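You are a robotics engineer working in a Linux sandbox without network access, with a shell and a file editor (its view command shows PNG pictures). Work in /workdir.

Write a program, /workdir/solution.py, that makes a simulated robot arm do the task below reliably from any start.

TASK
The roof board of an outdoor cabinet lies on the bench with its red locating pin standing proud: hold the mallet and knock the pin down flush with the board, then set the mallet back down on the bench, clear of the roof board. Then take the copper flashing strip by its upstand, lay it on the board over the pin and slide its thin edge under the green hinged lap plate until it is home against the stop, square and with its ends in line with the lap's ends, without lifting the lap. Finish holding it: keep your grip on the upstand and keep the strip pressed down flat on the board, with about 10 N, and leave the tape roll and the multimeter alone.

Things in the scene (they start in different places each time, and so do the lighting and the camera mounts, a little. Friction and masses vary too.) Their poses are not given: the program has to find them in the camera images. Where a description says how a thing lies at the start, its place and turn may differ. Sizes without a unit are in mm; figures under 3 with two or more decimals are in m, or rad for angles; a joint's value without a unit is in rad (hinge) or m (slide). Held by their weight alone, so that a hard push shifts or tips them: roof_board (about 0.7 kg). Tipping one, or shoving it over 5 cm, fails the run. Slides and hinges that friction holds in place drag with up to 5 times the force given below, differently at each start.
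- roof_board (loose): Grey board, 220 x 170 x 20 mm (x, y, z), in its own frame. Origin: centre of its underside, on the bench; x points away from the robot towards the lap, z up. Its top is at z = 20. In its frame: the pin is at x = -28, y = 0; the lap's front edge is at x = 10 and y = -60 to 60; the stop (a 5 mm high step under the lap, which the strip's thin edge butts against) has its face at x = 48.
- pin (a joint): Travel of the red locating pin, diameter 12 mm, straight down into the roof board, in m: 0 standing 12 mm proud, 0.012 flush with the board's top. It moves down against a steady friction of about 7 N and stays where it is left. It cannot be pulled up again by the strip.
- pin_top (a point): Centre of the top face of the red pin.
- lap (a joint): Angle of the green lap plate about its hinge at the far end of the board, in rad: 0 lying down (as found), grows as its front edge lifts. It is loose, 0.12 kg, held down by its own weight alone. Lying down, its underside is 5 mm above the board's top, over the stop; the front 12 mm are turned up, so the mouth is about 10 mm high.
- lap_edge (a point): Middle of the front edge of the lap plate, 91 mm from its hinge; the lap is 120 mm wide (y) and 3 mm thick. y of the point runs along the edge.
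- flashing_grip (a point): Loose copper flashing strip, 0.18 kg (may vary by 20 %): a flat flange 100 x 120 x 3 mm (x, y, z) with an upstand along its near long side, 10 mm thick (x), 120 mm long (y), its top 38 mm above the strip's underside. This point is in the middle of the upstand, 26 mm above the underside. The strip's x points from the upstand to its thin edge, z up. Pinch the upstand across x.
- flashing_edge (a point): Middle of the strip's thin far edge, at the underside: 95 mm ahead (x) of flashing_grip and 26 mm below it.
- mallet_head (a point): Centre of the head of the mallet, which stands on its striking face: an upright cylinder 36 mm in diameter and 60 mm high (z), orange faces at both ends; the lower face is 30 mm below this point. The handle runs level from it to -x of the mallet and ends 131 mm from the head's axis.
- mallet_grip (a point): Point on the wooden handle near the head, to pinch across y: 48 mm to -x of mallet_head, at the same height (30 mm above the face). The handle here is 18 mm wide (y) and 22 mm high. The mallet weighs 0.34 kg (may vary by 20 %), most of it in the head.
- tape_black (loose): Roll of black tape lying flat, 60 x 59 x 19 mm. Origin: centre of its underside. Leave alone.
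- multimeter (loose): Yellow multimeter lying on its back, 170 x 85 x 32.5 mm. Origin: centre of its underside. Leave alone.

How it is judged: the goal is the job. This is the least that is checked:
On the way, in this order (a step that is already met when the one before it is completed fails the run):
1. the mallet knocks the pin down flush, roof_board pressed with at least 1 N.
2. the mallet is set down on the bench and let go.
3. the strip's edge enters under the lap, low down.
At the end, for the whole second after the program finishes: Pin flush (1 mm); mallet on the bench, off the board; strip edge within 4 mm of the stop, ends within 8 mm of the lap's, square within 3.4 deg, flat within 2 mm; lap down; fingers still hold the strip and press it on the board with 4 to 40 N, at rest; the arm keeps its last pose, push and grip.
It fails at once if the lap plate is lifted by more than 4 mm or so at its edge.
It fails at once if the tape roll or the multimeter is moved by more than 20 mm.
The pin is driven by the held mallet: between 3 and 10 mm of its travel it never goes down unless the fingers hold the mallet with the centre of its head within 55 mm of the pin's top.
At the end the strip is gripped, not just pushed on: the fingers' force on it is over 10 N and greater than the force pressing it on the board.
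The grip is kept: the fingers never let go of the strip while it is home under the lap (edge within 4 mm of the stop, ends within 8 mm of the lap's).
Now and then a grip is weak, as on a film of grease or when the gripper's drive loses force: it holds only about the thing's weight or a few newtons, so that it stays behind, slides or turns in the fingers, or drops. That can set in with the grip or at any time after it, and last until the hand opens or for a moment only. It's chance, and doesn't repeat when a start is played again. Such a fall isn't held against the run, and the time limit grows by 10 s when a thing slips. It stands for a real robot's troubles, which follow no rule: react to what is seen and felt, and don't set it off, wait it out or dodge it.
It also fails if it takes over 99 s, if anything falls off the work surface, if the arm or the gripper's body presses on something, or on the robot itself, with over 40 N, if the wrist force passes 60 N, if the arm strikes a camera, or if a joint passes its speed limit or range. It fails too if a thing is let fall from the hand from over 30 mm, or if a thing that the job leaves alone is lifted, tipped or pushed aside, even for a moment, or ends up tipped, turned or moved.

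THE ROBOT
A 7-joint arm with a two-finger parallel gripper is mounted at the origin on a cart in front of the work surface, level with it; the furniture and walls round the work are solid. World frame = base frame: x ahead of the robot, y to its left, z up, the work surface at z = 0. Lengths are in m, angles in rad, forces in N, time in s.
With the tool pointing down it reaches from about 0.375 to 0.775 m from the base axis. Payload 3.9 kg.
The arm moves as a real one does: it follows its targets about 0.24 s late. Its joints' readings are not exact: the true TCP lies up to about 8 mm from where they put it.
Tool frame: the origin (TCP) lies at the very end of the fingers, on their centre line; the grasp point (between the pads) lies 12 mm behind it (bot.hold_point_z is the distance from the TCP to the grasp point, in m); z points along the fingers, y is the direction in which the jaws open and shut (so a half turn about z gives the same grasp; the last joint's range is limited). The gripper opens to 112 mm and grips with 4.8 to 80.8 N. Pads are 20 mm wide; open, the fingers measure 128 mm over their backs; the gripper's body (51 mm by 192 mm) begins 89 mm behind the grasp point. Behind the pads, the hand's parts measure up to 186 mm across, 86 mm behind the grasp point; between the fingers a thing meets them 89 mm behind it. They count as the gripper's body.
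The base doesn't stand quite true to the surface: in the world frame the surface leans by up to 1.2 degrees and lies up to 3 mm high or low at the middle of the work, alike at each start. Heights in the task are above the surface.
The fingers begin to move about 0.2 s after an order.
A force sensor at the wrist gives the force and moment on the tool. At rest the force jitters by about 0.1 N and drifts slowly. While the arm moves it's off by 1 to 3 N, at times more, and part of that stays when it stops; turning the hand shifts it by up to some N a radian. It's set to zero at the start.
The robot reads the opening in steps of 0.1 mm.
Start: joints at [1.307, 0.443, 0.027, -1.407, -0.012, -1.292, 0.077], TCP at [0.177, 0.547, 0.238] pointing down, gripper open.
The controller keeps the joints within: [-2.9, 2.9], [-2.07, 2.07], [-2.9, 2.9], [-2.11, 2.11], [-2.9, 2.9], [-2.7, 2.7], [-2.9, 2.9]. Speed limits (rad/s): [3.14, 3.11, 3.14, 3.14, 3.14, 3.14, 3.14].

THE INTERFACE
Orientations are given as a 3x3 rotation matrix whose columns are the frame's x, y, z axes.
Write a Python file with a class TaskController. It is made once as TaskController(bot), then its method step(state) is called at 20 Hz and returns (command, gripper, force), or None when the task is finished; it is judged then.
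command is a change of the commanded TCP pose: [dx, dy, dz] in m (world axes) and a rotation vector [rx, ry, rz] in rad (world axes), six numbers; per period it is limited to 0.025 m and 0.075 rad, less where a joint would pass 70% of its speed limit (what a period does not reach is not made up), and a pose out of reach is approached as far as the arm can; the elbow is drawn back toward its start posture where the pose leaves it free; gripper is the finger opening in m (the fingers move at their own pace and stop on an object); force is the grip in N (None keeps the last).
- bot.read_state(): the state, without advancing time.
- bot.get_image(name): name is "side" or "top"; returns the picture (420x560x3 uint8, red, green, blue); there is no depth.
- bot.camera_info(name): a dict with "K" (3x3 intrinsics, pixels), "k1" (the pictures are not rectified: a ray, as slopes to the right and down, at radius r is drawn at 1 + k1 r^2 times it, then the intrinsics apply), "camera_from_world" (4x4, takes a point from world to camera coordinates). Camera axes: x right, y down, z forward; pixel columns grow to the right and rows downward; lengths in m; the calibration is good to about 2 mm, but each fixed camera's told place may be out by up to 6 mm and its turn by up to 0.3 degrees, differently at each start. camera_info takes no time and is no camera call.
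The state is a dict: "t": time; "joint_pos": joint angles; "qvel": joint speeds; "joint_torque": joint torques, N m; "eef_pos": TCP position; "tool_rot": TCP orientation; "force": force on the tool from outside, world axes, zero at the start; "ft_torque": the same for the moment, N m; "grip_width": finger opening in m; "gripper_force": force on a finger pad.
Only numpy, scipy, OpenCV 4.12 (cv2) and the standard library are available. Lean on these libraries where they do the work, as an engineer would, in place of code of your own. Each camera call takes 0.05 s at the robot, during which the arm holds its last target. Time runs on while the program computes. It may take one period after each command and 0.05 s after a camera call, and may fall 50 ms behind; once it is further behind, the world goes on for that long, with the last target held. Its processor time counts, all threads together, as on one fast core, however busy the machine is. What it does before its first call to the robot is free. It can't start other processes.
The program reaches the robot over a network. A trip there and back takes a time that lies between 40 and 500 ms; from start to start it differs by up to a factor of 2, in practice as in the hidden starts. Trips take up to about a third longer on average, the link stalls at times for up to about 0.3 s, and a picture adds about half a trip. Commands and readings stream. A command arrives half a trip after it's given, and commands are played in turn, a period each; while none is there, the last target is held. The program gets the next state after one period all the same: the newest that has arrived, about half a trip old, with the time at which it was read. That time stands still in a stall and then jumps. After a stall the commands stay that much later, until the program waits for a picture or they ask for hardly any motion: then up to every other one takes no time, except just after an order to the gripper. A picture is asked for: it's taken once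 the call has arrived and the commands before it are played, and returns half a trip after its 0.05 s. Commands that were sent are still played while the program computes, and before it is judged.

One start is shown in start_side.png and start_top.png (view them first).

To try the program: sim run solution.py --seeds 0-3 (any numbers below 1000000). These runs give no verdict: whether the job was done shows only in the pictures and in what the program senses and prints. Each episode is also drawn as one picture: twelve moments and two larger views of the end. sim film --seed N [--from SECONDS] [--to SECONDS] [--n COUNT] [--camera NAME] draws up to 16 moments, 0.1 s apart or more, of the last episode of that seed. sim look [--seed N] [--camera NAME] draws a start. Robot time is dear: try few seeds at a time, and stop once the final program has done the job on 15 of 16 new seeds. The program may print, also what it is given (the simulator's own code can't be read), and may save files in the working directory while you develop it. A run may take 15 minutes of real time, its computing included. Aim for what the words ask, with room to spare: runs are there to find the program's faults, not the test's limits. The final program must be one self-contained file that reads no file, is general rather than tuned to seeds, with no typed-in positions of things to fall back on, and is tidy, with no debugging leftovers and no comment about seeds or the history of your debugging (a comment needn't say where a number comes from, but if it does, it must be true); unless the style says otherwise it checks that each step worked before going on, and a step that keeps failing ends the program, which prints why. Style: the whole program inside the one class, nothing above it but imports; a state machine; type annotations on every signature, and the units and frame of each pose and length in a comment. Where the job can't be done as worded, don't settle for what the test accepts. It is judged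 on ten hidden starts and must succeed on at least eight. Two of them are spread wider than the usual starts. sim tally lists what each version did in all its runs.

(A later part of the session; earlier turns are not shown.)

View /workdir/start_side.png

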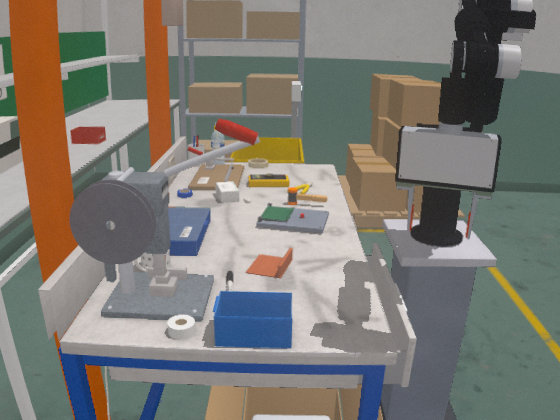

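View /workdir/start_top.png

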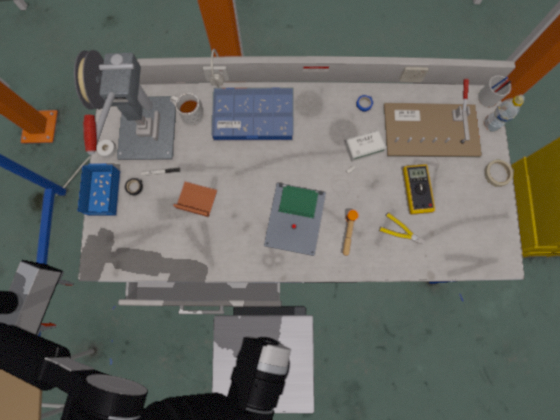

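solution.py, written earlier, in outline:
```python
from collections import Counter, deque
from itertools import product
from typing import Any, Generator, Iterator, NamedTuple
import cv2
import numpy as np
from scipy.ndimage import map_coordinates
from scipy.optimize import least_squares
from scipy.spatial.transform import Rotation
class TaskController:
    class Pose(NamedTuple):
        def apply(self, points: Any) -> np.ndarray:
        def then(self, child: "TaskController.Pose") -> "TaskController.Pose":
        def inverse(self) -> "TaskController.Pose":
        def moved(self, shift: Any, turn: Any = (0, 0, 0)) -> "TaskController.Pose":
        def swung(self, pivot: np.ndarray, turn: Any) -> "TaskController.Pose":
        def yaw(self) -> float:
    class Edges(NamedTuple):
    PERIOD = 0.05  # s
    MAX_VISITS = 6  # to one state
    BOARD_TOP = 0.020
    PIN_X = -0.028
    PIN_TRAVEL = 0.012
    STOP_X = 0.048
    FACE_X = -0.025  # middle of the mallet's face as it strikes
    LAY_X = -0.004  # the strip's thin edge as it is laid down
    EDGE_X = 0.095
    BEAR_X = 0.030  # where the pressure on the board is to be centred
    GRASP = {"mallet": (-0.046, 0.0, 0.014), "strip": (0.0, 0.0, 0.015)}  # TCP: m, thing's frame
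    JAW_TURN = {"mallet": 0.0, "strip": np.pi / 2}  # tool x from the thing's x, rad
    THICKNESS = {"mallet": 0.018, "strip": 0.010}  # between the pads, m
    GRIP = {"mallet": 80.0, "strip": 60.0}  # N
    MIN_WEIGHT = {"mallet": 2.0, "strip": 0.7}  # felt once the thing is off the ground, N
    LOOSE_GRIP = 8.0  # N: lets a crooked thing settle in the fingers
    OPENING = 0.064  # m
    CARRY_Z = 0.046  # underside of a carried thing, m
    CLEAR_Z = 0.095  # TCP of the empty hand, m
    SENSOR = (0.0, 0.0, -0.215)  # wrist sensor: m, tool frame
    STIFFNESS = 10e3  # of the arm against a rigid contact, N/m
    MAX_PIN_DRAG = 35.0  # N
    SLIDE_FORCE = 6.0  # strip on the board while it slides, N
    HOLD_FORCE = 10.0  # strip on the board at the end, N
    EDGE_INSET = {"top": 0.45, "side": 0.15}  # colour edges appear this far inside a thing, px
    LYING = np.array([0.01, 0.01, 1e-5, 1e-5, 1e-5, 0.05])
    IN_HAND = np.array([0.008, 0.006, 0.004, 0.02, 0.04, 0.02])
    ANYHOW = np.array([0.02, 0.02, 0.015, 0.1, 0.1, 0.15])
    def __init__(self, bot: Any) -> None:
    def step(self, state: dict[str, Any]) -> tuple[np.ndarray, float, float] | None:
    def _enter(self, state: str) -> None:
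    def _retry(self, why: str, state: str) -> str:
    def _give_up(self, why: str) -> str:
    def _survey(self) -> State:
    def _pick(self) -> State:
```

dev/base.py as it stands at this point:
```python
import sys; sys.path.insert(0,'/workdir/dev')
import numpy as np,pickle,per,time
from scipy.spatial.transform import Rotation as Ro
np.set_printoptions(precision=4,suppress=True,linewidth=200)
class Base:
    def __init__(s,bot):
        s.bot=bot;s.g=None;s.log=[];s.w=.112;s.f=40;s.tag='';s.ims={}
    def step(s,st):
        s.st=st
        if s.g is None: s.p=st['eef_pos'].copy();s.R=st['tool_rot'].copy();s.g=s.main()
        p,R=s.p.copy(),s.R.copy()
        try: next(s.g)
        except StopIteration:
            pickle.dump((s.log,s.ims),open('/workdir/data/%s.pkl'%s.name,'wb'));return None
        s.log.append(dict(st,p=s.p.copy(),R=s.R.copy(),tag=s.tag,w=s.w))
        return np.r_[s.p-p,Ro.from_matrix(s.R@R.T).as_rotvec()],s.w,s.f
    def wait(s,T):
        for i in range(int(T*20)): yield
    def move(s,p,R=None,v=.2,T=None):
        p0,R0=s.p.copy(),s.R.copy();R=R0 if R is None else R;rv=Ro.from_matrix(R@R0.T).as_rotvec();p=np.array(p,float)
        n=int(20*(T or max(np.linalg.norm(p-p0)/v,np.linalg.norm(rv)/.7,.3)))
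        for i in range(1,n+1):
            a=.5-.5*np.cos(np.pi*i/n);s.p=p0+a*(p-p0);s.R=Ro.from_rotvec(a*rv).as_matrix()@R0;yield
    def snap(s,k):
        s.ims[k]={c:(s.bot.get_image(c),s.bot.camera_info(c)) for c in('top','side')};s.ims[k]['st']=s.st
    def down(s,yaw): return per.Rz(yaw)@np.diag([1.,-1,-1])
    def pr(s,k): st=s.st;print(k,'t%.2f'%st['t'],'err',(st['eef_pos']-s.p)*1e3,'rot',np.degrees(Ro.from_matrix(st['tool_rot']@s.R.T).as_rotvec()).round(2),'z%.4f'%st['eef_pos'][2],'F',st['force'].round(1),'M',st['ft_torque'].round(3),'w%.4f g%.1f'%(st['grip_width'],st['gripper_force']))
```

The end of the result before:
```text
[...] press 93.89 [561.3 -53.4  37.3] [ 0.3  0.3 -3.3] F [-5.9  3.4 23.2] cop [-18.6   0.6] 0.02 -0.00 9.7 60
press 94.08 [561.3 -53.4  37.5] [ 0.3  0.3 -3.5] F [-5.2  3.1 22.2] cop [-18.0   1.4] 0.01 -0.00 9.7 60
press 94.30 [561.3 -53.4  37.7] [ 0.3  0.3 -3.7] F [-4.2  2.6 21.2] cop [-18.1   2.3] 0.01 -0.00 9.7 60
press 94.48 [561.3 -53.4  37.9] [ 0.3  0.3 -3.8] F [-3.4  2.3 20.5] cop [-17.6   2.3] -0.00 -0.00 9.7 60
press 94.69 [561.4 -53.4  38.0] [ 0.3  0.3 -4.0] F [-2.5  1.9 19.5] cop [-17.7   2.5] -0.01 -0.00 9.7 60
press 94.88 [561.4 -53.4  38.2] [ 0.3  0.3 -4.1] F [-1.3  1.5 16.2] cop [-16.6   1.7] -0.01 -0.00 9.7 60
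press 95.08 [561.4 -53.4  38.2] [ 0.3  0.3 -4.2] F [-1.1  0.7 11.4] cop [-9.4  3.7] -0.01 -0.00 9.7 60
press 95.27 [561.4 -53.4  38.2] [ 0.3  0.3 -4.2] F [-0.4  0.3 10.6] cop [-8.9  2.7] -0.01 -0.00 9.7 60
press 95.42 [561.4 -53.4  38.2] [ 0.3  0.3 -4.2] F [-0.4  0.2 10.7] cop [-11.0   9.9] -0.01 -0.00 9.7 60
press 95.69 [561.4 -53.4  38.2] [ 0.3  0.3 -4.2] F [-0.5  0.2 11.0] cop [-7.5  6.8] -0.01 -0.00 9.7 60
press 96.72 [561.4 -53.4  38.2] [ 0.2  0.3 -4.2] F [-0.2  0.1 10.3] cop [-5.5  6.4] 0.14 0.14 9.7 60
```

```bash
cd /workdir; cat > dev/e4.py <<'E'
import sys,pickle,numpy as np
sys.path.insert(0,'/workdir');sys.dont_write_bytecode=True
import solution
class TaskController(solution.TaskController):
    log=[];tag=''
    def step(s,st):
        s.thing='strip';r=super().step(st)
        s.log.append(dict(t=st['t'],tag=s.tag,p=s.target.pos,eef_pos=s.tool.pos,force=s._wrench(1)[:3],cop=s._pressure_offset(),tilt=(0,0),grip_width=st['grip_width'],gripper_force=st['gripper_force'],tq=st['joint_torque'],q=st['joint_pos']))
        if r is None: pickle.dump((s.log,0),open('/workdir/data/e4.pkl','wb'))
        return r
    def _lay(s):
        x=s.LAY_X-s.EDGE_X
        yield from s._carry(s._on_board(x,0,s.CARRY_Z));yield from s._look_at_held()
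        yield from s._move_held(s._on_board(x,0,.025),.04);s.tag='free';yield from s._wait(3);yield from s._zero_wrist()
        s.tag='touch';yield from s._touch_down(.016);z=s.tool.pos[2]-.00065
        def hold(d,T):
            s.tag='%.1f'%d;s.target=s._at_height(s.target,z+d*1e-3);yield from s._wait(T)
        for d,T in((2,2),(0,2),(-.3,2),(-.6,2),(-.9,3),(-1.2,3),(-1.5,4),(-.9,4),(-.3,4),(.5,4),(2,3),(-1,6),(2,3),(-2,4),(-3,4),(2,2)):
            yield from hold(d,T)
        return 'done'
E
sim run dev/e4.py --seeds 1; python3 - <<'E'
import pickle,numpy as np
np.set_printoptions(precision=2,suppress=True,linewidth=220,floatmode='fixed')
log,_=pickle.load(open('/workdir/data/e4.pkl','rb'))
for l in [l for l in log if l['tag']][::6]: print(l['tag'],'%.1f'%l['t'],'%.2f'%(l['eef_pos'][2]*1e3),(l['eef_pos']-l['p'])*1e3,l['force'].round(1),(l['cop']*1e3).round().astype(int),l['tq'][[1,3,5]])
E
```

```text
seed 1: stopped at 61.84 s: the force at the wrist passed 60 N (61.84 s, 0.17 s of it while the program computed)
  peaks (forces smoothed over 0.04 s; joint_speed as a share of its limit): {'wrist_N': 60.38, 'joint_speed': 0.21}
seed 1 drawn, picture: /workdir/pics/film_22_1.png
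1 run
Traceback (most recent call last):
  File "<stdin>", line 3, in <module>
FileNotFoundError: [Errno 2] No such file or directory: '/workdir/data/e4.pkl'
```

```bash
cd /workdir; python3 - <<'E'
s=open('dev/e4.py').read()
s=s.replace("yield from s._wait(T)\n","\n            for i in range(int(T*20)):\n                yield\n                if s._wrench(1)[2]>28 and d<0: break\n").replace(";\n","\n")
s=s.replace("(-1,6),(2,3),(-2,4),(-3,4),(2,2)","(-1,4),(3,2)").replace("if r is None: pickle","if r is None or len(s.log)%40==0: pickle")
open('dev/e4.py','w').write(s)
E
sim run dev/e4.py --seeds 1; python3 - <<'E'
import pickle,numpy as np
np.set_printoptions(precision=2,suppress=True,linewidth=220,floatmode='fixed')
log,_=pickle.load(open('/workdir/data/e4.pkl','rb'))
for l in [l for l in log if l['tag']][::5]: print(l['tag'],'%.1f'%l['t'],'%.2f'%(l['eef_pos'][2]*1e3),(l['eef_pos']-l['p'])*1e3,l['force'].round(1),(l['cop']*1e3).round().astype(int),l['tq'][[1,3,5]])
E
```

```text
seed 1: ran (44.92 s, 0.18 s of it while the program computed)
  peaks (forces smoothed over 0.04 s; joint_speed as a share of its limit): {'wrist_N': 45.52, 'joint_speed': 0.21}
seed 1 drawn, picture: /workdir/pics/film_23_1.png
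1 run
free 12.7 61.34 [-1.69 -4.16 19.54] [-1.20 -2.20 -0.80] [ 90 135] [-3.04  2.33  1.47]
free 13.0 49.84 [-0.49 -0.31  8.04] [-1.10 -2.10 -1.80] [ 76 122] [-12.36   2.08   1.38]
free 13.3 44.17 [ 0.39 -0.01  2.37] [-3.60 -1.50 10.00] [69 30] [-8.22  0.88  1.61]
free 13.5 43.41 [0.76 0.11 1.61] [-3.70 -1.90 10.30] [68 31] [-7.73  0.68  1.58]
free 13.8 43.27 [0.78 0.13 1.48] [-3.80 -2.10 10.10] [70 32] [-7.66  0.65  1.62]
free 14.0 43.26 [0.79 0.14 1.46] [-3.70 -2.10  9.80] [68 34] [-7.65  0.64  1.63]
free 14.3 43.25 [0.79 0.13 1.45] [-3.70 -1.90  9.80] [69 31] [-7.65  0.64  1.63]
free 14.5 43.25 [0.80 0.13 1.46] [-3.70 -1.90  9.80] [70 29] [-7.64  0.64  1.63]
free 14.8 43.25 [0.79 0.14 1.46] [-3.70 -2.20 10.10] [69 33] [-7.65  0.64  1.63]
free 15.0 43.25 [0.79 0.14 1.46] [-3.70 -2.10 10.10] [69 29] [-7.65  0.64  1.64]
free 15.3 43.25 [0.79 0.14 1.45] [-3.60 -2.10  9.80] [70 29] [-7.65  0.64  1.63]
free 15.5 43.25 [0.79 0.14 1.45] [-3.50 -2.10  9.90] [69 34] [-7.64  0.64  1.63]
free 15.8 43.25 [0.79 0.14 1.46] [-3.50 -2.00 10.00] [68 34] [-7.65  0.64  1.62]
touch 16.0 43.25 [0.79 0.14 2.20] [-0.20  0.10  0.10] [4 1] [-7.65  0.63  1.62]
touch 16.3 43.25 [0.79 0.14 3.00] [-0.10 -0.00  0.10] [17  0] [-6.44  0.55  1.71]
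touch 16.5 42.87 [1.03 0.27 3.00] [-0.20 -0.30  0.00] [10 -6] [-7.59  0.05  1.63]
touch 16.8 41.95 [1.12 0.11 3.00] [0.40 1.00 0.00] [28  3] [-7.43  0.26  1.47]
touch 17.0 41.33 [1.12 0.22 3.00] [0.10 0.20 0.10] [28  6] [-7.34  0.38  1.42]
touch 17.3 40.56 [1.12 0.22 3.00] [0.20 0.40 0.30] [ 30 -12] [-7.64  0.35  1.39]
touch 17.5 39.92 [1.11 0.21 3.00] [ 0.60  0.30 -0.00] [18 -3] [-7.65  0.34  1.40]
touch 17.8 39.18 [1.12 0.21 3.00] [0.40 0.40 0.00] [ 29 -15] [-7.73  0.31  1.39]
touch 18.0 38.54 [1.13 0.21 2.97] [0.40 0.30 0.10] [ 6 -8] [-7.53  0.29  1.40]
touch 18.3 37.88 [1.13 0.21 3.00] [0.70 0.30 0.10] [13 -3] [-7.86  0.27  1.39]
touch 18.5 37.22 [1.13 0.21 3.00] [0.40 0.20 0.30] [22  8] [-7.67  0.25  1.39]
touch 18.8 36.41 [1.14 0.21 3.00] [ 0.40  0.10 -0.00] [24 17] [-7.94  0.23  1.38]
touch 19.0 35.76 [1.13 0.20 3.00] [0.30 0.00 0.30] [23 20] [-7.73  0.21  1.39]
2.0 19.3 35.25 [ 1.19  0.13 -1.39] [-0.00 -0.70 10.20] [-17  44] [-5.17 -0.11  1.66]
2.0 19.5 35.19 [ 1.21  0.16 -1.45] [-0.90 -1.20 25.10] [-29  14] [-1.23 -0.46  2.20]
2.0 19.8 35.20 [ 1.23  0.14 -1.44] [-0.50  0.50 22.90] [-30  13] [-19.26   3.64  -0.83]
2.0 20.0 35.22 [ 1.21  0.11 -1.42] [ 2.10  4.00 15.80] [-33  14] [-22.02   4.60  -1.58]
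2.0 20.3 35.22 [ 1.21  0.10 -1.41] [ 2.20  4.60 15.50] [-33  12] [-22.42   4.76  -1.74]
2.0 20.5 35.23 [ 1.21  0.09 -1.41] [ 2.90  4.20 13.80] [-32  16] [-22.46   4.78  -1.71]
2.0 20.8 35.23 [ 1.20  0.09 -1.41] [ 3.00  4.20 13.90] [-34  16] [-22.47   4.78  -1.71]
2.0 21.0 35.23 [ 1.20  0.10 -1.41] [ 2.90  3.90 13.90] [-34  17] [-22.47   4.78  -1.70]
0.0 21.3 35.23 [1.21 0.09 0.59] [ 3.10  4.10 13.80] [-36  14] [-22.48   4.77  -1.71]
0.0 21.5 35.23 [1.20 0.09 0.59] [ 3.10  4.10 13.90] [-35  14] [-21.76   4.74  -1.67]
0.0 21.8 35.22 [1.20 0.12 0.58] [ 3.00  1.20 14.90] [-34  16] [-8.96  3.61 -0.37]
0.0 22.0 35.22 [1.20 0.14 0.58] [ 2.70 -1.10 15.70] [-32  16] [-7.01  3.35  0.00]
0.0 22.3 35.23 [1.20 0.14 0.59] [ 3.10 -0.60 12.80] [-37  20] [-6.72  3.31  0.07]
0.0 22.5 35.23 [1.20 0.14 0.60] [ 2.80 -0.70 12.90] [-33  17] [-6.68  3.30  0.07]
0.0 22.8 35.23 [1.21 0.14 0.59] [ 2.90 -0.60 13.00] [-35  19] [-6.67  3.30  0.07]
0.0 23.0 35.23 [1.20 0.14 0.59] [ 3.10 -0.50 12.90] [-36  18] [-6.66  3.30  0.08]
-0.3 23.2 35.23 [1.21 0.14 0.89] [ 3.00 -0.70 12.90] [-35  19] [-6.66  3.30  0.07]
-0.3 23.5 35.23 [1.21 0.13 0.90] [ 2.90 -0.60 12.90] [-35  20] [-6.47  3.29  0.09]
-0.3 23.8 35.23 [1.21 0.14 0.89] [ 3.10 -0.40 12.90] [-35  17] [-4.59  3.12  0.28]
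-0.3 24.0 35.23 [1.20 0.16 0.89] [ 2.90 -2.10 13.60] [-36  19] [-4.32  3.09  0.33]
-0.3 24.3 35.23 [1.21 0.16 0.89] [ 2.90 -2.10 13.50] [-36  18] [-4.28  3.10  0.34]
-0.3 24.5 35.23 [1.20 0.16 0.89] [ 2.70 -2.10 13.70] [-37  18] [-4.27  3.08  0.34]
-0.3 24.8 35.23 [1.20 0.16 0.89] [ 2.90 -1.90 13.50] [-37  16] [-4.27  3.09  0.33]
-0.3 25.0 35.23 [1.20 0.16 0.89] [ 3.00 -2.10 13.80] [-36  16] [-4.27  3.09  0.34]
-0.6 25.3 35.23 [1.20 0.15 1.19] [ 3.20 -2.20 13.60] [-39  21] [-4.27  3.08  0.33]
-0.6 25.5 35.23 [1.21 0.15 1.19] [ 2.80 -2.10 13.60] [-34  17] [-4.16  3.07  0.34]
-0.6 25.7 35.23 [1.20 0.15 1.19] [ 2.80 -1.90 13.50] [-36  17] [-2.39  2.93  0.51]
-0.6 26.0 35.22 [1.20 0.19 1.18] [ 2.50 -3.40 14.60] [-36  16] [-1.92  2.88  0.59]
-0.6 26.3 35.22 [1.19 0.20 1.18] [ 2.70 -3.50 14.80] [-36  18] [-1.88  2.88  0.60]
-0.6 26.5 35.22 [1.20 0.19 1.19] [ 2.50 -3.40 14.70] [-34  16] [-1.88  2.88  0.61]
-0.6 26.8 35.22 [1.19 0.19 1.18] [ 2.60 -3.30 14.80] [-35  15] [-1.87  2.88  0.60]
-0.6 27.0 35.22 [1.20 0.19 1.19] [ 2.90 -3.60 14.90] [-34  18] [-1.87  2.87  0.60]
-0.9 27.3 35.22 [1.19 0.19 1.48] [ 2.40 -3.60 14.70] [-35  18] [-1.87  2.87  0.61]
-0.9 27.5 35.22 [1.20 0.19 1.49] [ 2.80 -3.50 14.90] [-35  17] [-1.68  2.86  0.61]
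-0.9 27.8 35.20 [1.20 0.18 1.46] [ 1.40 -0.90 23.20] [-32  11] [-1.00  2.70  0.81]
-0.9 28.0 35.19 [1.19 0.17 1.45] [ 1.50 -0.80 24.40] [-33   9] [-0.73  2.67  0.85]
-0.9 28.2 35.19 [1.19 0.18 1.45] [ 1.20 -0.90 24.30] [-32  10] [-0.69  2.66  0.87]
-0.9 28.5 35.19 [1.19 0.18 1.45] [ 1.40 -0.80 24.40] [-31  10] [-0.69  2.66  0.87]
-0.9 28.8 35.19 [1.19 0.17 1.45] [ 1.30 -1.10 24.20] [-32  11] [-0.68  2.66  0.87]
-0.9 29.0 35.19 [1.19 0.17 1.45] [ 1.40 -0.60 24.50] [-32  10] [-0.68  2.66  0.86]
-0.9 29.2 35.19 [1.19 0.17 1.45] [ 1.50 -0.60 24.30] [-33   9] [-0.69  2.67  0.87]
-0.9 29.5 35.19 [1.19 0.17 1.45] [ 1.50 -0.80 24.40] [-33   9] [-0.68  2.67  0.86]
-0.9 29.8 35.19 [1.19 0.18 1.45] [ 1.40 -0.90 24.20] [-33   9] [-0.68  2.66  0.86]
-0.9 30.0 35.19 [1.19 0.17 1.45] [ 1.30 -0.80 24.10] [-32  10] [-0.69  2.66  0.87]
-1.2 30.3 35.19 [1.19 0.17 1.75] [ 1.40 -0.90 24.50] [-31  10] [-0.68  2.66  0.86]
-1.2 30.5 35.19 [1.19 0.17 1.75] [ 1.40 -0.70 24.30] [-31   9] [-0.28  2.64  0.89]
-1.2 30.8 35.19 [1.19 0.19 1.75] [ 1.20 -2.60 25.10] [-32  10] [1.41 2.49 1.08]
-1.2 31.0 35.19 [1.19 0.19 1.75] [ 1.20 -2.60 24.80] [-32  10] [1.68 2.46 1.12]
-1.2 31.3 35.19 [1.19 0.19 1.75] [ 1.40 -3.00 25.10] [-33  11] [1.72 2.46 1.13]
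-1.2 31.5 35.19 [1.19 0.19 1.75] [ 1.20 -2.60 25.20] [-32   9] [1.72 2.45 1.14]
-1.2 31.8 35.19 [1.19 0.19 1.75] [ 1.50 -2.40 25.10] [-32  10] [1.72 2.45 1.13]
-1.2 32.0 35.19 [1.19 0.19 1.75] [ 1.40 -2.50 24.90] [-33   9] [1.72 2.46 1.13]
-1.2 32.3 35.19 [1.19 0.19 1.75] [ 1.30 -2.50 25.00] [-32   9] [1.72 2.46 1.13]
-1.2 32.5 35.19 [1.19 0.19 1.75] [ 1.50 -2.50 25.20] [-33  10] [1.72 2.45 1.13]
-1.2 32.8 35.19 [1.19 0.19 1.75] [ 1.10 -2.60 25.10] [-31   9] [1.72 2.45 1.13]
-1.2 33.0 35.18 [1.19 0.19 1.75] [ 1.40 -2.50 25.00] [-33   9] [1.73 2.44 1.13]
-1.5 33.2 35.19 [1.19 0.19 2.05] [ 1.30 -2.60 25.10] [-32  10] [1.72 2.45 1.14]
-1.5 33.5 35.18 [1.19 0.19 2.05] [ 1.30 -2.30 25.10] [-32   9] [2.13 2.43 1.16]
0.5 33.8 35.16 [1.18 0.18 0.02] [ 0.20 -0.80 33.40] [-30   6] [2.82 2.29 1.34]
0.5 34.0 35.16 [1.19 0.18 0.02] [ 0.50 -0.40 32.50] [-31   7] [-0.80  2.94  0.92]
0.5 34.3 35.19 [1.19 0.12 0.05] [ 0.80  6.40 25.90] [-31   5] [-7.05  4.45 -0.33]
0.5 34.5 35.20 [1.20 0.03 0.06] [ 1.40  6.40 22.50] [-33   6] [-8.02  4.77 -0.65]
0.5 34.8 35.22 [1.20 0.03 0.08] [ 2.20  4.40 17.50] [-33   7] [-8.17  4.83 -0.70]
0.5 35.0 35.22 [1.21 0.04 0.09] [ 2.70  3.70 15.50] [-36   9] [-8.19  4.84 -0.71]
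0.5 35.3 35.22 [1.20 0.04 0.09] [ 2.80  3.80 15.50] [-37   9] [-8.19  4.84 -0.72]
0.5 35.5 35.22 [1.20 0.03 0.09] [ 2.70  3.80 15.40] [-35   8] [-8.19  4.84 -0.71]
0.5 35.8 35.22 [1.20 0.04 0.09] [ 2.90  3.70 15.40] [-36   8] [-8.19  4.84 -0.71]
0.5 36.0 35.22 [1.20 0.04 0.09] [ 2.80  3.80 15.40] [-37   9] [-8.19  4.84 -0.72]
0.5 36.3 35.23 [1.21 0.04 0.09] [ 2.80  3.90 15.50] [-37   8] [-8.20  4.85 -0.72]
0.5 36.5 35.22 [1.21 0.04 0.09] [ 2.70  3.80 15.50] [-36   8] [-8.19  4.85 -0.72]
0.5 36.8 35.22 [1.20 0.03 0.08] [ 2.90  3.70 15.40] [-38   8] [-8.19  4.84 -0.71]
0.5 37.0 35.23 [1.21 0.04 0.09] [ 2.90  3.80 15.70] [-36   8] [-8.19  4.84 -0.71]
0.5 37.3 35.22 [1.20 0.04 0.08] [ 2.50  3.90 15.40] [-36   8] [-8.19  4.84 -0.71]
0.5 37.5 35.23 [1.20 0.04 0.09] [ 2.50  3.70 15.50] [-35   9] [-8.20  4.84 -0.71]
2.0 37.7 35.22 [ 1.20  0.04 -1.42] [ 2.70  3.60 15.50] [-35   9] [-8.18  4.84 -0.72]
2.0 38.0 35.23 [ 1.21  0.04 -1.41] [ 2.90  3.70 15.40] [-38  10] [-8.37  4.87 -0.73]
2.0 38.3 35.32 [ 1.14  0.01 -1.32] [ 4.20  1.60 -2.80] [-52  34] [-15.45   6.40  -1.89]
2.0 38.5 35.38 [ 1.11  0.01 -1.26] [ 4.10  1.60 -4.00] [-50  31] [-16.52   6.76  -2.24]
2.0 38.8 35.39 [ 1.11  0.01 -1.25] [ 4.20  2.00 -4.30] [-44  12] [-16.66   6.81  -2.29]
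2.0 38.9 35.39 [ 1.11  0.01 -1.25] [ 4.00  1.70 -4.40] [-45  19] [-16.67   6.81  -2.29]
2.0 39.3 35.39 [ 1.10  0.00 -1.25] [ 4.10  1.50 -4.50] [-47  26] [-16.67   6.81  -2.30]
2.0 39.5 35.39 [ 1.11  0.00 -1.25] [ 4.10  1.40 -4.20] [-33  26] [-16.68   6.81  -2.29]
2.0 39.8 35.39 [ 1.11  0.00 -1.25] [ 4.00  1.60 -4.20] [-42  19] [-16.69   6.82  -2.30]
2.0 40.0 35.39 [ 1.11  0.01 -1.25] [ 3.90  1.60 -4.30] [-42  21] [-16.68   6.81  -2.30]
2.0 40.3 35.39 [ 1.10  0.01 -1.25] [ 4.20  1.30 -4.30] [-42  30] [-16.68   6.81  -2.29]
2.0 40.5 35.39 [ 1.10  0.01 -1.25] [ 4.10  1.70 -4.30] [-45  15] [-16.68   6.81  -2.30]
-1.0 40.8 35.39 [1.10 0.01 1.75] [ 3.90  1.60 -4.10] [-29  25] [-16.68   6.81  -2.30]
-1.0 41.0 35.39 [1.10 0.01 1.75] [ 3.90  1.70 -4.30] [-38  14] [-16.68   6.82  -2.30]
-1.0 41.3 35.20 [ 1.05 -0.00  1.56] [ 1.50  1.10 22.80] [-36  13] [-0.81  4.94 -0.24]
3.0 41.5 35.17 [ 1.05  0.00 -2.47] [ 0.30  1.20 31.20] [-32   8] [1.24 4.59 0.23]
3.0 41.8 35.16 [ 1.04 -0.01 -2.47] [ 0.00  2.70 31.20] [-31   7] [-3.13  5.30 -0.09]
3.0 42.0 35.43 [ 0.57 -0.17 -2.21] [ 4.20  1.10 -4.40] [-49  19] [-18.25   8.90  -2.32]
3.0 42.3 36.19 [-1.11 -0.19 -1.45] [ 3.60  0.50 -8.20] [-72   3] [-24.78  11.50  -1.83]
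3.0 42.5 36.99 [-1.25  0.15 -0.64] [  3.00   0.60 -11.70] [-147   -1] [-33.88  12.86  -1.34]
3.0 42.8 37.34 [-0.58  0.08 -0.30] [  2.60   0.40 -12.00] [-129    0] [-41.98  12.87  -1.34]
3.0 43.0 37.77 [-0.20  0.16  0.13] [  2.40   0.10 -11.60] [-119   27] [-43.07  12.90  -1.32]
3.0 43.3 38.24 [0.12 0.33 0.60] [  2.70   0.50 -11.80] [-132   -9] [-43.07  12.92  -1.34]
```

```bash
cd /workdir; cat > dev/e5.py <<'E'
import sys,pickle,numpy as np
sys.path.insert(0,'/workdir');sys.dont_write_bytecode=True
import solution
class TaskController(solution.TaskController):
    log=[];tag=''
    def step(s,st):
        s.thing='strip';r=super().step(st)
        s.log.append(dict(t=st['t'],tag=s.tag,p=s.target.pos,eef_pos=s.tool.pos,force=s._wrench(1)[:3],cop=s._pressure_offset(),tq=st['joint_torque'],q=st['joint_pos']))
        if r is None or len(s.log)%40==0: pickle.dump((s.log,0),open('/workdir/data/e5.pkl','wb'))
        return r
    def _lay(s):
        yield from s._wait(.5);yield from s._zero_wrist()
        base=s.target.moved([0,0,-.012])
        def at(d): return base.moved([0,0,d*1e-3])
        for mode in('ramp','step','fast'):
            s.tag='up';yield from s._move(at(5),.02);yield from s._wait(1);yield from s._move(at(1.5),.01);yield from s._wait(1.2);s.tag=mode;d=1.5
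            if mode=='ramp':
                while s._wrench(1)[2]<9: d-=.025;s.target=at(d);yield
                h=(s.tool.pos[2]-base.pos[2])*1e3-.65
            if mode=='step':
                while s._wrench(1)[2]<9: d-=.3;s.target=at(d);yield from s._wait(1.3)
            if mode=='fast': s.target=at(h-.2)
            s.tag='hold';yield from s._wait(3.5)
        for d in(0,.5,1,1.5,2,2.5,3,3.5,4):
            s.tag='%.1f'%d;s.target=at(h+d);yield from s._wait(1.2)
        return 'done'
E
sim run dev/e5.py --seeds 0; python3 - <<'E'
import pickle,numpy as np
np.set_printoptions(precision=2,suppress=True,linewidth=220,floatmode='fixed')
log,_=pickle.load(open('/workdir/data/e5.pkl','rb'))
for l in [l for l in log if l['tag']][::4]: print(l['tag'],'%.1f'%l['t'],'%.2f %.2f'%(l['p'][2]*1e3+.65,l['eef_pos'][2]*1e3),((l['eef_pos']-l['p'])*1e3)[:2],l['force'].round(1),(l['cop']*1e3).round().astype(int),l['tq'][[1,3,5]])
E
```

```text
seed 0: ran (47.73 s, 0.21 s of it while the program computed)
  peaks (forces smoothed over 0.04 s; joint_speed as a share of its limit): {'wrist_N': 19.3, 'joint_speed': 0.2}
seed 0 drawn, picture: /workdir/pics/film_24_0.png
1 run
up 11.7 27.30 27.84 [0.28 0.29] [ 0.10 -0.10  0.30] [1 2] [-53.72   3.86  -0.08]
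up 11.9 21.97 27.70 [-0.09  0.43] [ 0.10 -0.10 -0.10] [-17   0] [-53.66   3.83   0.39]
up 12.1 20.65 27.66 [-0.23  0.49] [ 0.10  0.10 -0.10] [-18   3] [-53.49   3.80   0.83]
up 12.3 20.65 27.14 [0.36 0.27] [ 0.10  0.30 -0.00] [-10 -12] [-37.19   3.68   1.35]
up 12.4 20.65 26.48 [ 1.56 -0.17] [-0.10  0.30  0.70] [ -6 -30] [-17.40   3.74   1.33]
up 12.7 20.65 22.45 [0.69 0.14] [ 0.10 -0.00 -0.10] [-17 -11] [-22.16   3.80   1.32]
up 12.9 20.65 21.08 [0.29 0.27] [0.20 0.00 0.20] [-13  -6] [-21.73   3.70   1.32]
up 13.0 19.99 20.77 [0.19 0.30] [0.30 0.00 0.30] [-23   5] [-21.49   3.68   1.31]
up 13.3 17.32 20.57 [0.12 0.33] [0.40 0.00 0.20] [-27   4] [-22.47   3.67   1.32]
up 13.5 17.15 20.42 [0.08 0.35] [0.10 0.10 0.20] [-12  -6] [-22.71   3.64   1.33]
up 13.7 17.15 19.42 [0.33 0.25] [0.30 0.10 0.30] [-13 -10] [-20.80   3.57   1.32]
up 13.9 17.15 17.67 [0.08 0.35] [-0.10 -0.00  0.10] [-1  0] [-22.06   3.67   1.31]
up 14.1 17.15 17.25 [0.14 0.32] [0.10 0.30 0.30] [-16 -15] [-21.60   3.60   1.32]
up 14.2 17.15 17.14 [0.15 0.32] [0.00 0.20 0.40] [-12 -17] [-21.97   3.60   1.32]
up 14.5 17.15 17.04 [0.10 0.33] [0.20 0.00 0.20] [-14  -6] [-22.79   3.60   1.31]
ramp 14.7 17.08 16.95 [0.06 0.35] [0.10 0.10 0.10] [-8 -3] [-24.13   3.60   1.31]
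ramp 14.8 16.98 16.88 [0.03 0.36] [ 0.00 -0.00  0.20] [-14  -5] [-25.45   3.59   1.31]
ramp 15.1 16.88 16.78 [-0.00  0.38] [0.10 0.10 0.30] [-7 -6] [-27.46   3.60   1.31]
ramp 15.3 16.78 16.69 [-0.01  0.37] [ 0.20 -0.00  0.20] [-1 -2] [-29.05   3.59   1.31]
ramp 15.4 16.68 16.63 [-0.00  0.37] [ 0.20 -0.00  0.40] [-13  -3] [-30.18   3.59   1.31]
ramp 15.7 16.58 16.54 [0.01 0.37] [ 0.20  0.00 -0.10] [-16  -4] [-31.80   3.58   1.32]
ramp 15.9 16.48 16.46 [0.03 0.37] [ 0.10 -0.00  0.50] [-9  3] [-33.11   3.58   1.31]
ramp 16.1 16.38 16.42 [0.06 0.34] [0.30 0.00 0.40] [ -7 -15] [-34.08   3.53   1.31]
ramp 16.2 16.28 16.37 [0.07 0.34] [-0.00  0.10  0.80] [ 5 -8] [-34.76   3.48   1.31]
ramp 16.4 16.18 16.31 [0.09 0.32] [-0.30  0.00  1.00] [15  2] [-35.41   3.43   1.31]
ramp 16.7 16.08 16.25 [0.12 0.31] [-0.10  0.10  1.50] [ 17 -10] [-35.98   3.35   1.32]
ramp 16.9 15.98 16.19 [0.13 0.31] [-0.20  0.30  1.70] [ 16 -16] [-36.18   3.30   1.31]
ramp 17.0 15.88 16.15 [0.16 0.30] [-0.40 -0.00  1.90] [29 -7] [-36.07   3.25   1.32]
ramp 17.3 15.78 16.09 [0.20 0.29] [-0.30  0.20  2.20] [30 -1] [-35.62   3.18   1.32]
ramp 17.5 15.68 16.04 [0.19 0.28] [-0.40 -0.10  2.60] [27  8] [-34.98   3.17   1.34]
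ramp 17.7 15.58 16.00 [0.24 0.27] [-0.50 -0.10  2.60] [43  1] [-34.04   3.11   1.33]
ramp 17.9 15.48 15.96 [0.27 0.27] [-0.50  0.00  2.70] [43  4] [-32.79   3.05   1.33]
ramp 18.1 15.38 15.92 [0.28 0.26] [-0.50  0.10  3.30] [41  3] [-31.21   3.04   1.35]
ramp 18.3 15.28 15.88 [0.33 0.25] [-0.60  0.20  3.10] [45  1] [-29.39   3.00   1.33]
ramp 18.4 15.18 15.86 [0.32 0.25] [-0.80  0.20  3.50] [46  6] [-28.29   3.00   1.34]
ramp 18.7 15.08 15.82 [0.39 0.23] [-0.70  0.10  3.70] [53  1] [-24.48   2.92   1.33]
ramp 18.9 14.98 15.78 [0.41 0.22] [-0.50  0.10  3.90] [51  3] [-21.85   2.90   1.33]
ramp 19.1 14.88 15.75 [0.45 0.21] [-0.70  0.10  3.80] [54 10] [-18.64   2.87   1.34]
hold 19.3 14.80 15.63 [0.45 0.19] [-1.50  1.20 12.80] [15  1] [-17.17   2.75   1.36]
hold 19.5 14.80 15.63 [0.46 0.19] [-1.40  1.50 13.90] [-3  2] [-15.73   2.63   1.44]
hold 19.7 14.80 15.62 [0.45 0.19] [-1.40  1.40 14.00] [-6  2] [-15.37   2.50   1.52]
hold 19.9 14.80 15.63 [0.46 0.19] [-1.40  1.60 14.10] [-3  1] [-15.31   2.43   1.56]
hold 20.1 14.80 15.63 [0.45 0.19] [-1.50  1.50 14.00] [-4  2] [-15.36   2.37   1.57]
hold 20.2 14.80 15.63 [0.45 0.19] [-1.20  1.50 14.00] [-5  1] [-15.40   2.33   1.58]
hold 20.5 14.80 15.63 [0.46 0.19] [-1.40  1.40 14.10] [-4  3] [-15.47   2.28   1.58]
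hold 20.7 14.80 15.62 [0.45 0.19] [-1.30  1.60 14.00] [-6  2] [-15.53   2.24   1.59]
hold 20.9 14.80 15.62 [0.45 0.19] [-1.30  1.50 14.20] [-4  3] [-15.60   2.21   1.59]
hold 21.1 14.80 15.62 [0.45 0.19] [-2.30  1.50 15.00] [-6  1] [-15.64   2.18   1.58]
hold 21.2 14.80 15.63 [0.50 0.17] [-2.50  1.00 15.00] [-4  3] [-15.69   2.15   1.60]
hold 21.5 14.80 15.62 [0.49 0.17] [-2.40  1.30 14.80] [-4  2] [-15.74   2.12   1.60]
hold 21.7 14.80 15.63 [0.49 0.17] [-2.50  1.10 15.00] [-6  1] [-15.78   2.09   1.60]
hold 21.9 14.80 15.62 [0.50 0.17] [-2.50  0.90 14.60] [-4  4] [-15.83   2.06   1.60]
hold 22.1 14.80 15.62 [0.49 0.17] [-2.20  1.10 15.20] [-7  2] [-15.86   2.04   1.60]
hold 22.1 14.80 15.63 [0.50 0.17] [-2.70  1.20 14.90] [-5  1] [-15.88   2.04   1.60]
hold 22.4 14.80 15.62 [0.49 0.17] [-2.30  1.30 15.20] [-7  2] [-15.92   2.01   1.59]
hold 22.7 14.80 15.62 [0.50 0.18] [-2.50  0.80 14.90] [-4  2] [-15.95   1.98   1.60]
up 22.8 17.73 15.62 [0.49 0.17] [-2.40  1.10 15.00] [-5  2] [-15.98   1.97   1.61]
up 23.1 20.65 15.62 [0.51 0.15] [-3.30  2.70 20.30] [-9  1] [-16.01   1.96   1.60]
up 23.3 20.65 15.61 [0.50 0.15] [-3.20  2.80 20.20] [-12   0] [-27.51   3.38   0.32]
up 23.5 20.65 15.62 [0.49 0.15] [ 1.10  0.30 15.00] [-8  2] [-42.56   5.83  -1.94]
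up 23.7 20.65 15.62 [0.25 0.20] [ 2.20 -0.60 12.60] [0 4] [-46.24   6.60  -2.54]
up 23.8 20.65 15.62 [0.10 0.25] [ 2.50 -0.70 12.30] [3 0] [-46.93   6.75  -2.59]
up 24.1 20.48 15.62 [0.04 0.27] [ 2.40 -0.80 11.90] [6 1] [-47.17   6.77  -2.59]
up 24.1 17.81 15.62 [0.04 0.27] [ 2.40 -0.80 11.90] [6 1] [-47.17   6.77  -2.59]
up 24.4 17.15 15.62 [0.03 0.27] [ 2.40 -0.70 11.90] [5 1] [-47.30   6.73  -2.59]
up 24.7 17.15 15.62 [0.03 0.27] [ 2.50 -0.50 11.80] [3 0] [-44.36   6.33  -2.29]
up 24.9 17.15 15.62 [0.03 0.27] [ 2.30 -0.80 11.90] [ 5 -2] [-34.26   4.80  -0.85]
up 25.1 17.15 15.62 [0.03 0.27] [ 2.60 -0.80 11.90] [6 0] [-30.03   3.95   0.11]
up 25.2 17.15 15.62 [0.03 0.27] [ 2.50 -0.90 11.90] [4 3] [-29.15   3.71   0.38]
up 25.4 17.15 15.62 [0.03 0.27] [ 2.30 -0.70 11.70] [7 1] [-28.99   3.66   0.44]
hold 25.7 17.15 15.62 [0.03 0.27] [ 2.40 -0.70 11.90] [4 2] [-28.95   3.63   0.45]
hold 25.8 17.15 15.62 [0.03 0.27] [ 2.60 -0.60 12.00] [3 2] [-28.95   3.63   0.45]
hold 26.0 17.15 15.62 [0.02 0.27] [ 2.50 -0.70 11.90] [4 0] [-28.95   3.62   0.45]
hold 26.3 17.15 15.62 [0.03 0.27] [ 2.40 -0.90 12.00] [7 1] [-28.96   3.61   0.45]
hold 26.5 17.15 15.61 [0.02 0.27] [ 2.60 -0.80 12.00] [4 3] [-28.98   3.61   0.45]
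hold 26.6 17.15 15.62 [0.04 0.28] [ 0.70 -0.60 13.40] [2 2] [-28.98   3.60   0.46]
hold 26.9 17.15 15.62 [0.04 0.28] [ 0.60 -0.70 13.80] [3 1] [-28.99   3.60   0.46]
hold 26.9 17.15 15.62 [0.03 0.27] [ 0.60 -0.70 13.60] [4 2] [-28.99   3.59   0.46]
hold 27.2 17.15 15.62 [0.03 0.27] [ 0.70 -0.90 13.50] [4 2] [-29.01   3.59   0.46]
hold 27.5 17.15 15.61 [0.03 0.27] [ 0.40 -0.50 13.60] [5 0] [-29.01   3.59   0.45]
hold 27.7 17.15 15.61 [0.04 0.27] [ 0.60 -0.60 13.60] [2 0] [-29.01   3.59   0.46]
hold 27.9 17.15 15.61 [0.03 0.27] [ 0.60 -0.70 13.70] [5 2] [-29.03   3.58   0.46]
hold 28.0 17.15 15.62 [0.03 0.27] [ 0.70 -0.80 13.70] [5 3] [-29.03   3.58   0.46]
hold 28.2 17.15 15.61 [0.02 0.28] [ 0.60 -0.70 13.70] [2 1] [-29.03   3.58   0.45]
hold 28.4 17.15 15.62 [0.03 0.28] [ 0.40 -0.50 13.90] [3 1] [-29.04   3.58   0.45]
hold 28.7 17.15 15.61 [0.03 0.28] [ 0.60 -0.70 13.80] [3 1] [-29.04   3.57   0.46]
hold 28.9 17.15 15.61 [0.03 0.27] [ 0.70 -0.50 13.80] [3 0] [-29.05   3.57   0.46]
hold 29.0 17.15 15.61 [0.03 0.28] [ 0.60 -0.80 13.70] [3 2] [-29.05   3.55   0.46]
up 29.3 20.65 15.61 [0.03 0.27] [ 0.60 -0.80 13.70] [5 0] [-29.04   3.56   0.46]
up 29.5 20.65 15.62 [0.03 0.27] [ 0.70 -0.70 13.70] [2 0] [-29.51   3.61   0.42]
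up 29.7 20.65 15.62 [0.03 0.28] [ 0.50 -0.70 13.70] [4 0] [-41.13   5.23  -1.05]
up 29.9 20.65 15.61 [0.03 0.28] [ 0.50 -0.70 13.70] [ 3 -2] [-46.13   6.20  -2.15]
up 30.0 20.65 15.61 [0.03 0.27] [ 1.40 -1.20 12.60] [ 4 -1] [-47.20   6.43  -2.41]
up 30.1 20.65 15.62 [0.03 0.27] [ 1.40 -1.40 12.60] [7 0] [-47.47   6.49  -2.48]
up 30.5 18.51 15.62 [0.03 0.27] [ 1.40 -1.20 12.40] [6 0] [-47.63   6.51  -2.52]
up 30.6 17.15 15.61 [0.02 0.27] [ 1.60 -1.20 12.60] [5 0] [-47.65   6.50  -2.52]
up 30.8 17.15 15.61 [0.03 0.28] [ 1.40 -1.30 12.50] [7 2] [-43.54   5.96  -2.09]
up 31.1 17.15 15.61 [0.02 0.28] [ 1.50 -1.20 12.70] [5 2] [-32.21   4.16  -0.30]
up 31.3 17.15 15.62 [0.03 0.28] [ 1.40 -1.20 12.70] [6 2] [-29.82   3.65   0.33]
up 31.4 17.15 15.62 [0.03 0.27] [ 1.50 -1.20 12.60] [4 1] [-29.39   3.53   0.45]
up 31.7 17.15 15.62 [0.03 0.28] [ 1.40 -1.20 12.50] [6 3] [-29.20   3.50   0.51]
hold 31.8 15.43 15.62 [0.03 0.27] [ 1.70 -1.20 12.70] [5 1] [-29.18   3.49   0.52]
hold 32.0 15.43 15.62 [0.02 0.27] [ 1.40 -1.30 12.50] [4 2] [-29.16   3.49   0.52]
hold 32.3 15.43 15.61 [0.02 0.27] [ 0.80 -0.50 13.70] [4 1] [-25.89   3.12   0.70]
hold 32.5 15.43 15.61 [0.04 0.28] [-0.80  0.20 15.70] [-1  0] [-21.33   2.37   1.50]
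hold 32.7 15.43 15.61 [0.04 0.27] [-1.60  0.80 16.50] [-2 -1] [-20.26   2.13   1.73]
hold 32.9 15.43 15.61 [0.04 0.27] [-1.40  0.80 16.80] [-5  0] [-20.03   2.09   1.81]
hold 33.1 15.43 15.61 [0.04 0.27] [-1.50  0.80 16.60] [-4 -1] [-19.97   2.09   1.82]
hold 33.3 15.43 15.61 [0.04 0.27] [-1.60  0.60 16.60] [-4  1] [-19.95   2.09   1.82]
hold 33.5 15.43 15.61 [0.03 0.26] [-1.60  0.70 16.50] [-4 -1] [-19.93   2.10   1.82]
hold 33.7 15.43 15.61 [0.04 0.27] [-1.60  0.60 16.80] [-3  0] [-19.92   2.11   1.82]
hold 33.9 15.43 15.61 [0.04 0.27] [-1.70  0.70 16.50] [-4  1] [-19.90   2.12   1.83]
hold 34.1 15.43 15.60 [0.04 0.27] [-1.70  0.90 16.60] [-1  1] [-19.91   2.11   1.82]
hold 34.2 15.43 15.61 [0.03 0.27] [-1.60  0.70 16.70] [-3  0] [-19.89   2.11   1.82]
hold 34.4 15.43 15.60 [0.04 0.27] [-1.80  0.80 16.70] [-3  1] [-19.88   2.12   1.83]
hold 34.6 15.43 15.61 [0.04 0.27] [-1.70  0.70 16.80] [-2  0] [-19.88   2.13   1.82]
hold 34.9 15.43 15.61 [0.04 0.27] [-1.70  1.00 17.00] [-3 -1] [-19.87   2.13   1.82]
hold 35.1 15.43 15.61 [0.04 0.27] [-1.70  0.70 16.70] [-2  1] [-19.87   2.14   1.83]
hold 35.3 15.43 15.61 [0.04 0.27] [-1.70  0.60 16.70] [-2  1] [-19.86   2.15   1.82]
0.0 35.5 15.63 15.61 [0.04 0.27] [-1.90  1.00 16.80] [-1 -1] [-19.85   2.15   1.83]
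0.0 35.7 15.63 15.61 [0.04 0.27] [-1.70  0.60 16.70] [-3  0] [-19.93   2.16   1.81]
0.0 35.9 15.63 15.61 [0.04 0.27] [-1.70  0.70 16.60] [-4 -1] [-20.66   2.27   1.71]
0.0 36.1 15.63 15.61 [0.03 0.27] [-1.50  0.90 16.50] [-1  1] [-20.85   2.31   1.66]
0.0 36.2 15.63 15.61 [0.04 0.27] [-1.60  0.80 16.80] [-3  0] [-20.89   2.32   1.65]
0.0 36.4 15.63 15.61 [0.03 0.27] [-1.60  0.80 16.70] [-3  0] [-20.89   2.33   1.65]
0.5 36.7 16.13 15.61 [0.04 0.27] [-1.70  0.60 16.70] [0 0] [-20.90   2.32   1.64]
0.5 36.9 16.13 15.61 [0.04 0.27] [-1.80  0.80 16.80] [-4 -1] [-20.89   2.32   1.65]
0.5 37.0 16.13 15.61 [0.04 0.27] [-1.70  0.80 16.70] [-3 -2] [-22.80   2.58   1.40]
0.5 37.2 16.13 15.61 [0.04 0.27] [-1.70  0.70 16.60] [-3 -1] [-23.36   2.69   1.27]
0.5 37.5 16.13 15.61 [0.04 0.27] [-1.70  0.70 16.90] [-3  0] [-23.53   2.74   1.22]
0.5 37.7 16.13 15.61 [0.04 0.27] [-1.70  0.60 16.70] [-1  2] [-23.55   2.74   1.21]
1.0 37.9 16.63 15.61 [0.05 0.27] [-1.70  0.70 16.70] [-3  1] [-23.56   2.74   1.21]
1.0 38.1 16.63 15.61 [0.04 0.27] [-1.80  1.10 16.50] [-1 -2] [-23.56   2.74   1.21]
1.0 38.3 16.63 15.61 [0.04 0.27] [-1.60  0.70 16.70] [-2  1] [-25.48   3.00   0.96]
1.0 38.5 16.63 15.61 [0.04 0.27] [-1.60  0.70 16.80] [-4  2] [-26.07   3.12   0.82]
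1.0 38.7 16.63 15.61 [0.04 0.27] [-1.70  0.80 16.70] [-3  1] [-26.19   3.14   0.79]
1.0 38.8 16.63 15.61 [0.04 0.27] [-1.70  0.80 16.80] [-4 -1] [-26.21   3.15   0.78]
1.5 39.1 17.13 15.61 [0.04 0.27] [-1.60  0.80 16.80] [-2  0] [-26.22   3.15   0.78]
1.5 39.2 17.13 15.61 [0.04 0.27] [-1.60  0.70 16.90] [-2 -1] [-26.22   3.15   0.77]
1.5 39.5 17.13 15.61 [0.04 0.27] [-1.50  1.00 16.80] [-3 -1] [-28.05   3.39   0.56]
1.5 39.7 17.13 15.61 [0.04 0.28] [-1.60  0.90 16.70] [-2 -1] [-28.74   3.52   0.39]
1.5 39.9 17.13 15.61 [0.04 0.27] [-1.60  0.70 16.70] [-1 -1] [-28.86   3.55   0.35]
1.5 40.1 17.13 15.61 [0.04 0.27] [-1.80  0.70 16.50] [-2  0] [-28.89   3.55   0.35]
2.0 40.3 17.63 15.61 [0.04 0.27] [-1.70  0.70 16.70] [-3  0] [-28.90   3.56   0.35]
2.0 40.5 17.63 15.61 [0.04 0.27] [-1.90  0.70 16.80] [-1  0] [-28.92   3.55   0.34]
2.0 40.6 17.63 15.61 [0.04 0.27] [-1.70  0.90 16.50] [-3 -1] [-30.61   3.77   0.14]
2.0 40.9 17.63 15.61 [0.04 0.27] [-2.00  0.90 16.90] [-1 -1] [-31.44   3.93  -0.05]
2.0 41.1 17.63 15.61 [0.04 0.26] [-1.80  0.80 16.70] [-2 -2] [-31.55   3.95  -0.08]
2.0 41.2 17.63 15.61 [0.04 0.27] [-1.70  0.80 16.70] [-2 -1] [-31.58   3.96  -0.08]
2.5 41.5 18.13 15.61 [0.04 0.27] [-1.70  0.70 16.50] [-2 -1] [-31.58   3.95  -0.09]
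2.5 41.6 18.13 15.61 [0.04 0.27] [-1.70  1.10 16.60] [-3 -2] [-31.59   3.95  -0.08]
2.5 41.8 18.13 15.61 [0.04 0.26] [-1.60  0.70 16.90] [-1  0] [-33.23   4.16  -0.28]
2.5 42.0 18.13 15.61 [0.04 0.27] [-1.70  0.90 16.60] [-3  0] [-34.11   4.33  -0.47]
2.5 42.2 18.13 15.61 [0.04 0.27] [-1.70  0.80 17.00] [-3  0] [-34.23   4.35  -0.51]
2.5 42.5 18.13 15.61 [0.04 0.27] [-1.50  0.70 16.60] [-4  1] [-34.27   4.35  -0.51]
3.0 42.7 18.63 15.61 [0.03 0.27] [-1.70  1.00 16.70] [-2 -1] [-34.29   4.36  -0.52]
3.0 42.9 18.63 15.61 [0.04 0.27] [-1.60  0.60 16.90] [-5  1] [-34.28   4.36  -0.52]
3.0 43.0 18.63 15.61 [0.04 0.26] [-1.60  0.80 16.60] [-3  1] [-36.10   4.60  -0.74]
3.0 43.2 18.63 15.61 [0.04 0.27] [-1.80  0.80 16.50] [-3  1] [-36.75   4.72  -0.90]
3.0 43.5 18.63 15.61 [0.04 0.27] [-1.80  0.90 16.80] [-1 -1] [-36.92   4.75  -0.95]
3.0 43.6 18.63 15.61 [0.04 0.27] [-1.70  0.70 16.60] [-3  0] [-36.95   4.76  -0.95]
3.5 43.9 19.13 15.61 [0.03 0.28] [-1.80  0.60 16.80] [-3 -1] [-36.96   4.75  -0.95]
3.5 44.1 19.13 15.61 [0.04 0.27] [-1.60  0.90 16.60] [-2  1] [-36.97   4.76  -0.95]
3.5 44.3 19.13 15.61 [0.04 0.26] [-1.70  0.90 16.70] [-3 -2] [-38.39   4.93  -1.10]
3.5 44.4 19.13 15.61 [0.04 0.27] [-1.70  1.00 16.60] [-3 -2] [-39.29   5.10  -1.29]
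3.5 44.7 19.13 15.61 [0.03 0.27] [-0.70  0.30 15.60] [-2  0] [-39.58   5.15  -1.31]
3.5 44.9 19.13 15.61 [0.03 0.27] [-0.80  0.20 15.70] [0 1] [-39.63   5.16  -1.33]
4.0 45.0 19.63 15.61 [0.04 0.28] [-0.70  0.30 15.30] [-3 -1] [-39.64   5.16  -1.34]
4.0 45.3 19.63 15.61 [0.04 0.28] [-0.80  0.00 15.50] [-1  1] [-39.66   5.15  -1.33]
4.0 45.5 19.63 15.61 [0.04 0.27] [-0.70  0.20 15.50] [-1  0] [-41.41   5.39  -1.55]
4.0 45.6 19.63 15.61 [0.03 0.27] [-0.50  0.20 14.80] [1 0] [-42.12   5.53  -1.60]
4.0 45.9 19.63 15.61 [0.03 0.27] [-0.00 -0.30 14.50] [2 0] [-42.29   5.57  -1.71]
4.0 46.0 19.63 15.62 [0.03 0.27] [-0.10 -0.50 14.40] [0 3] [-42.32   5.57  -1.72]
```

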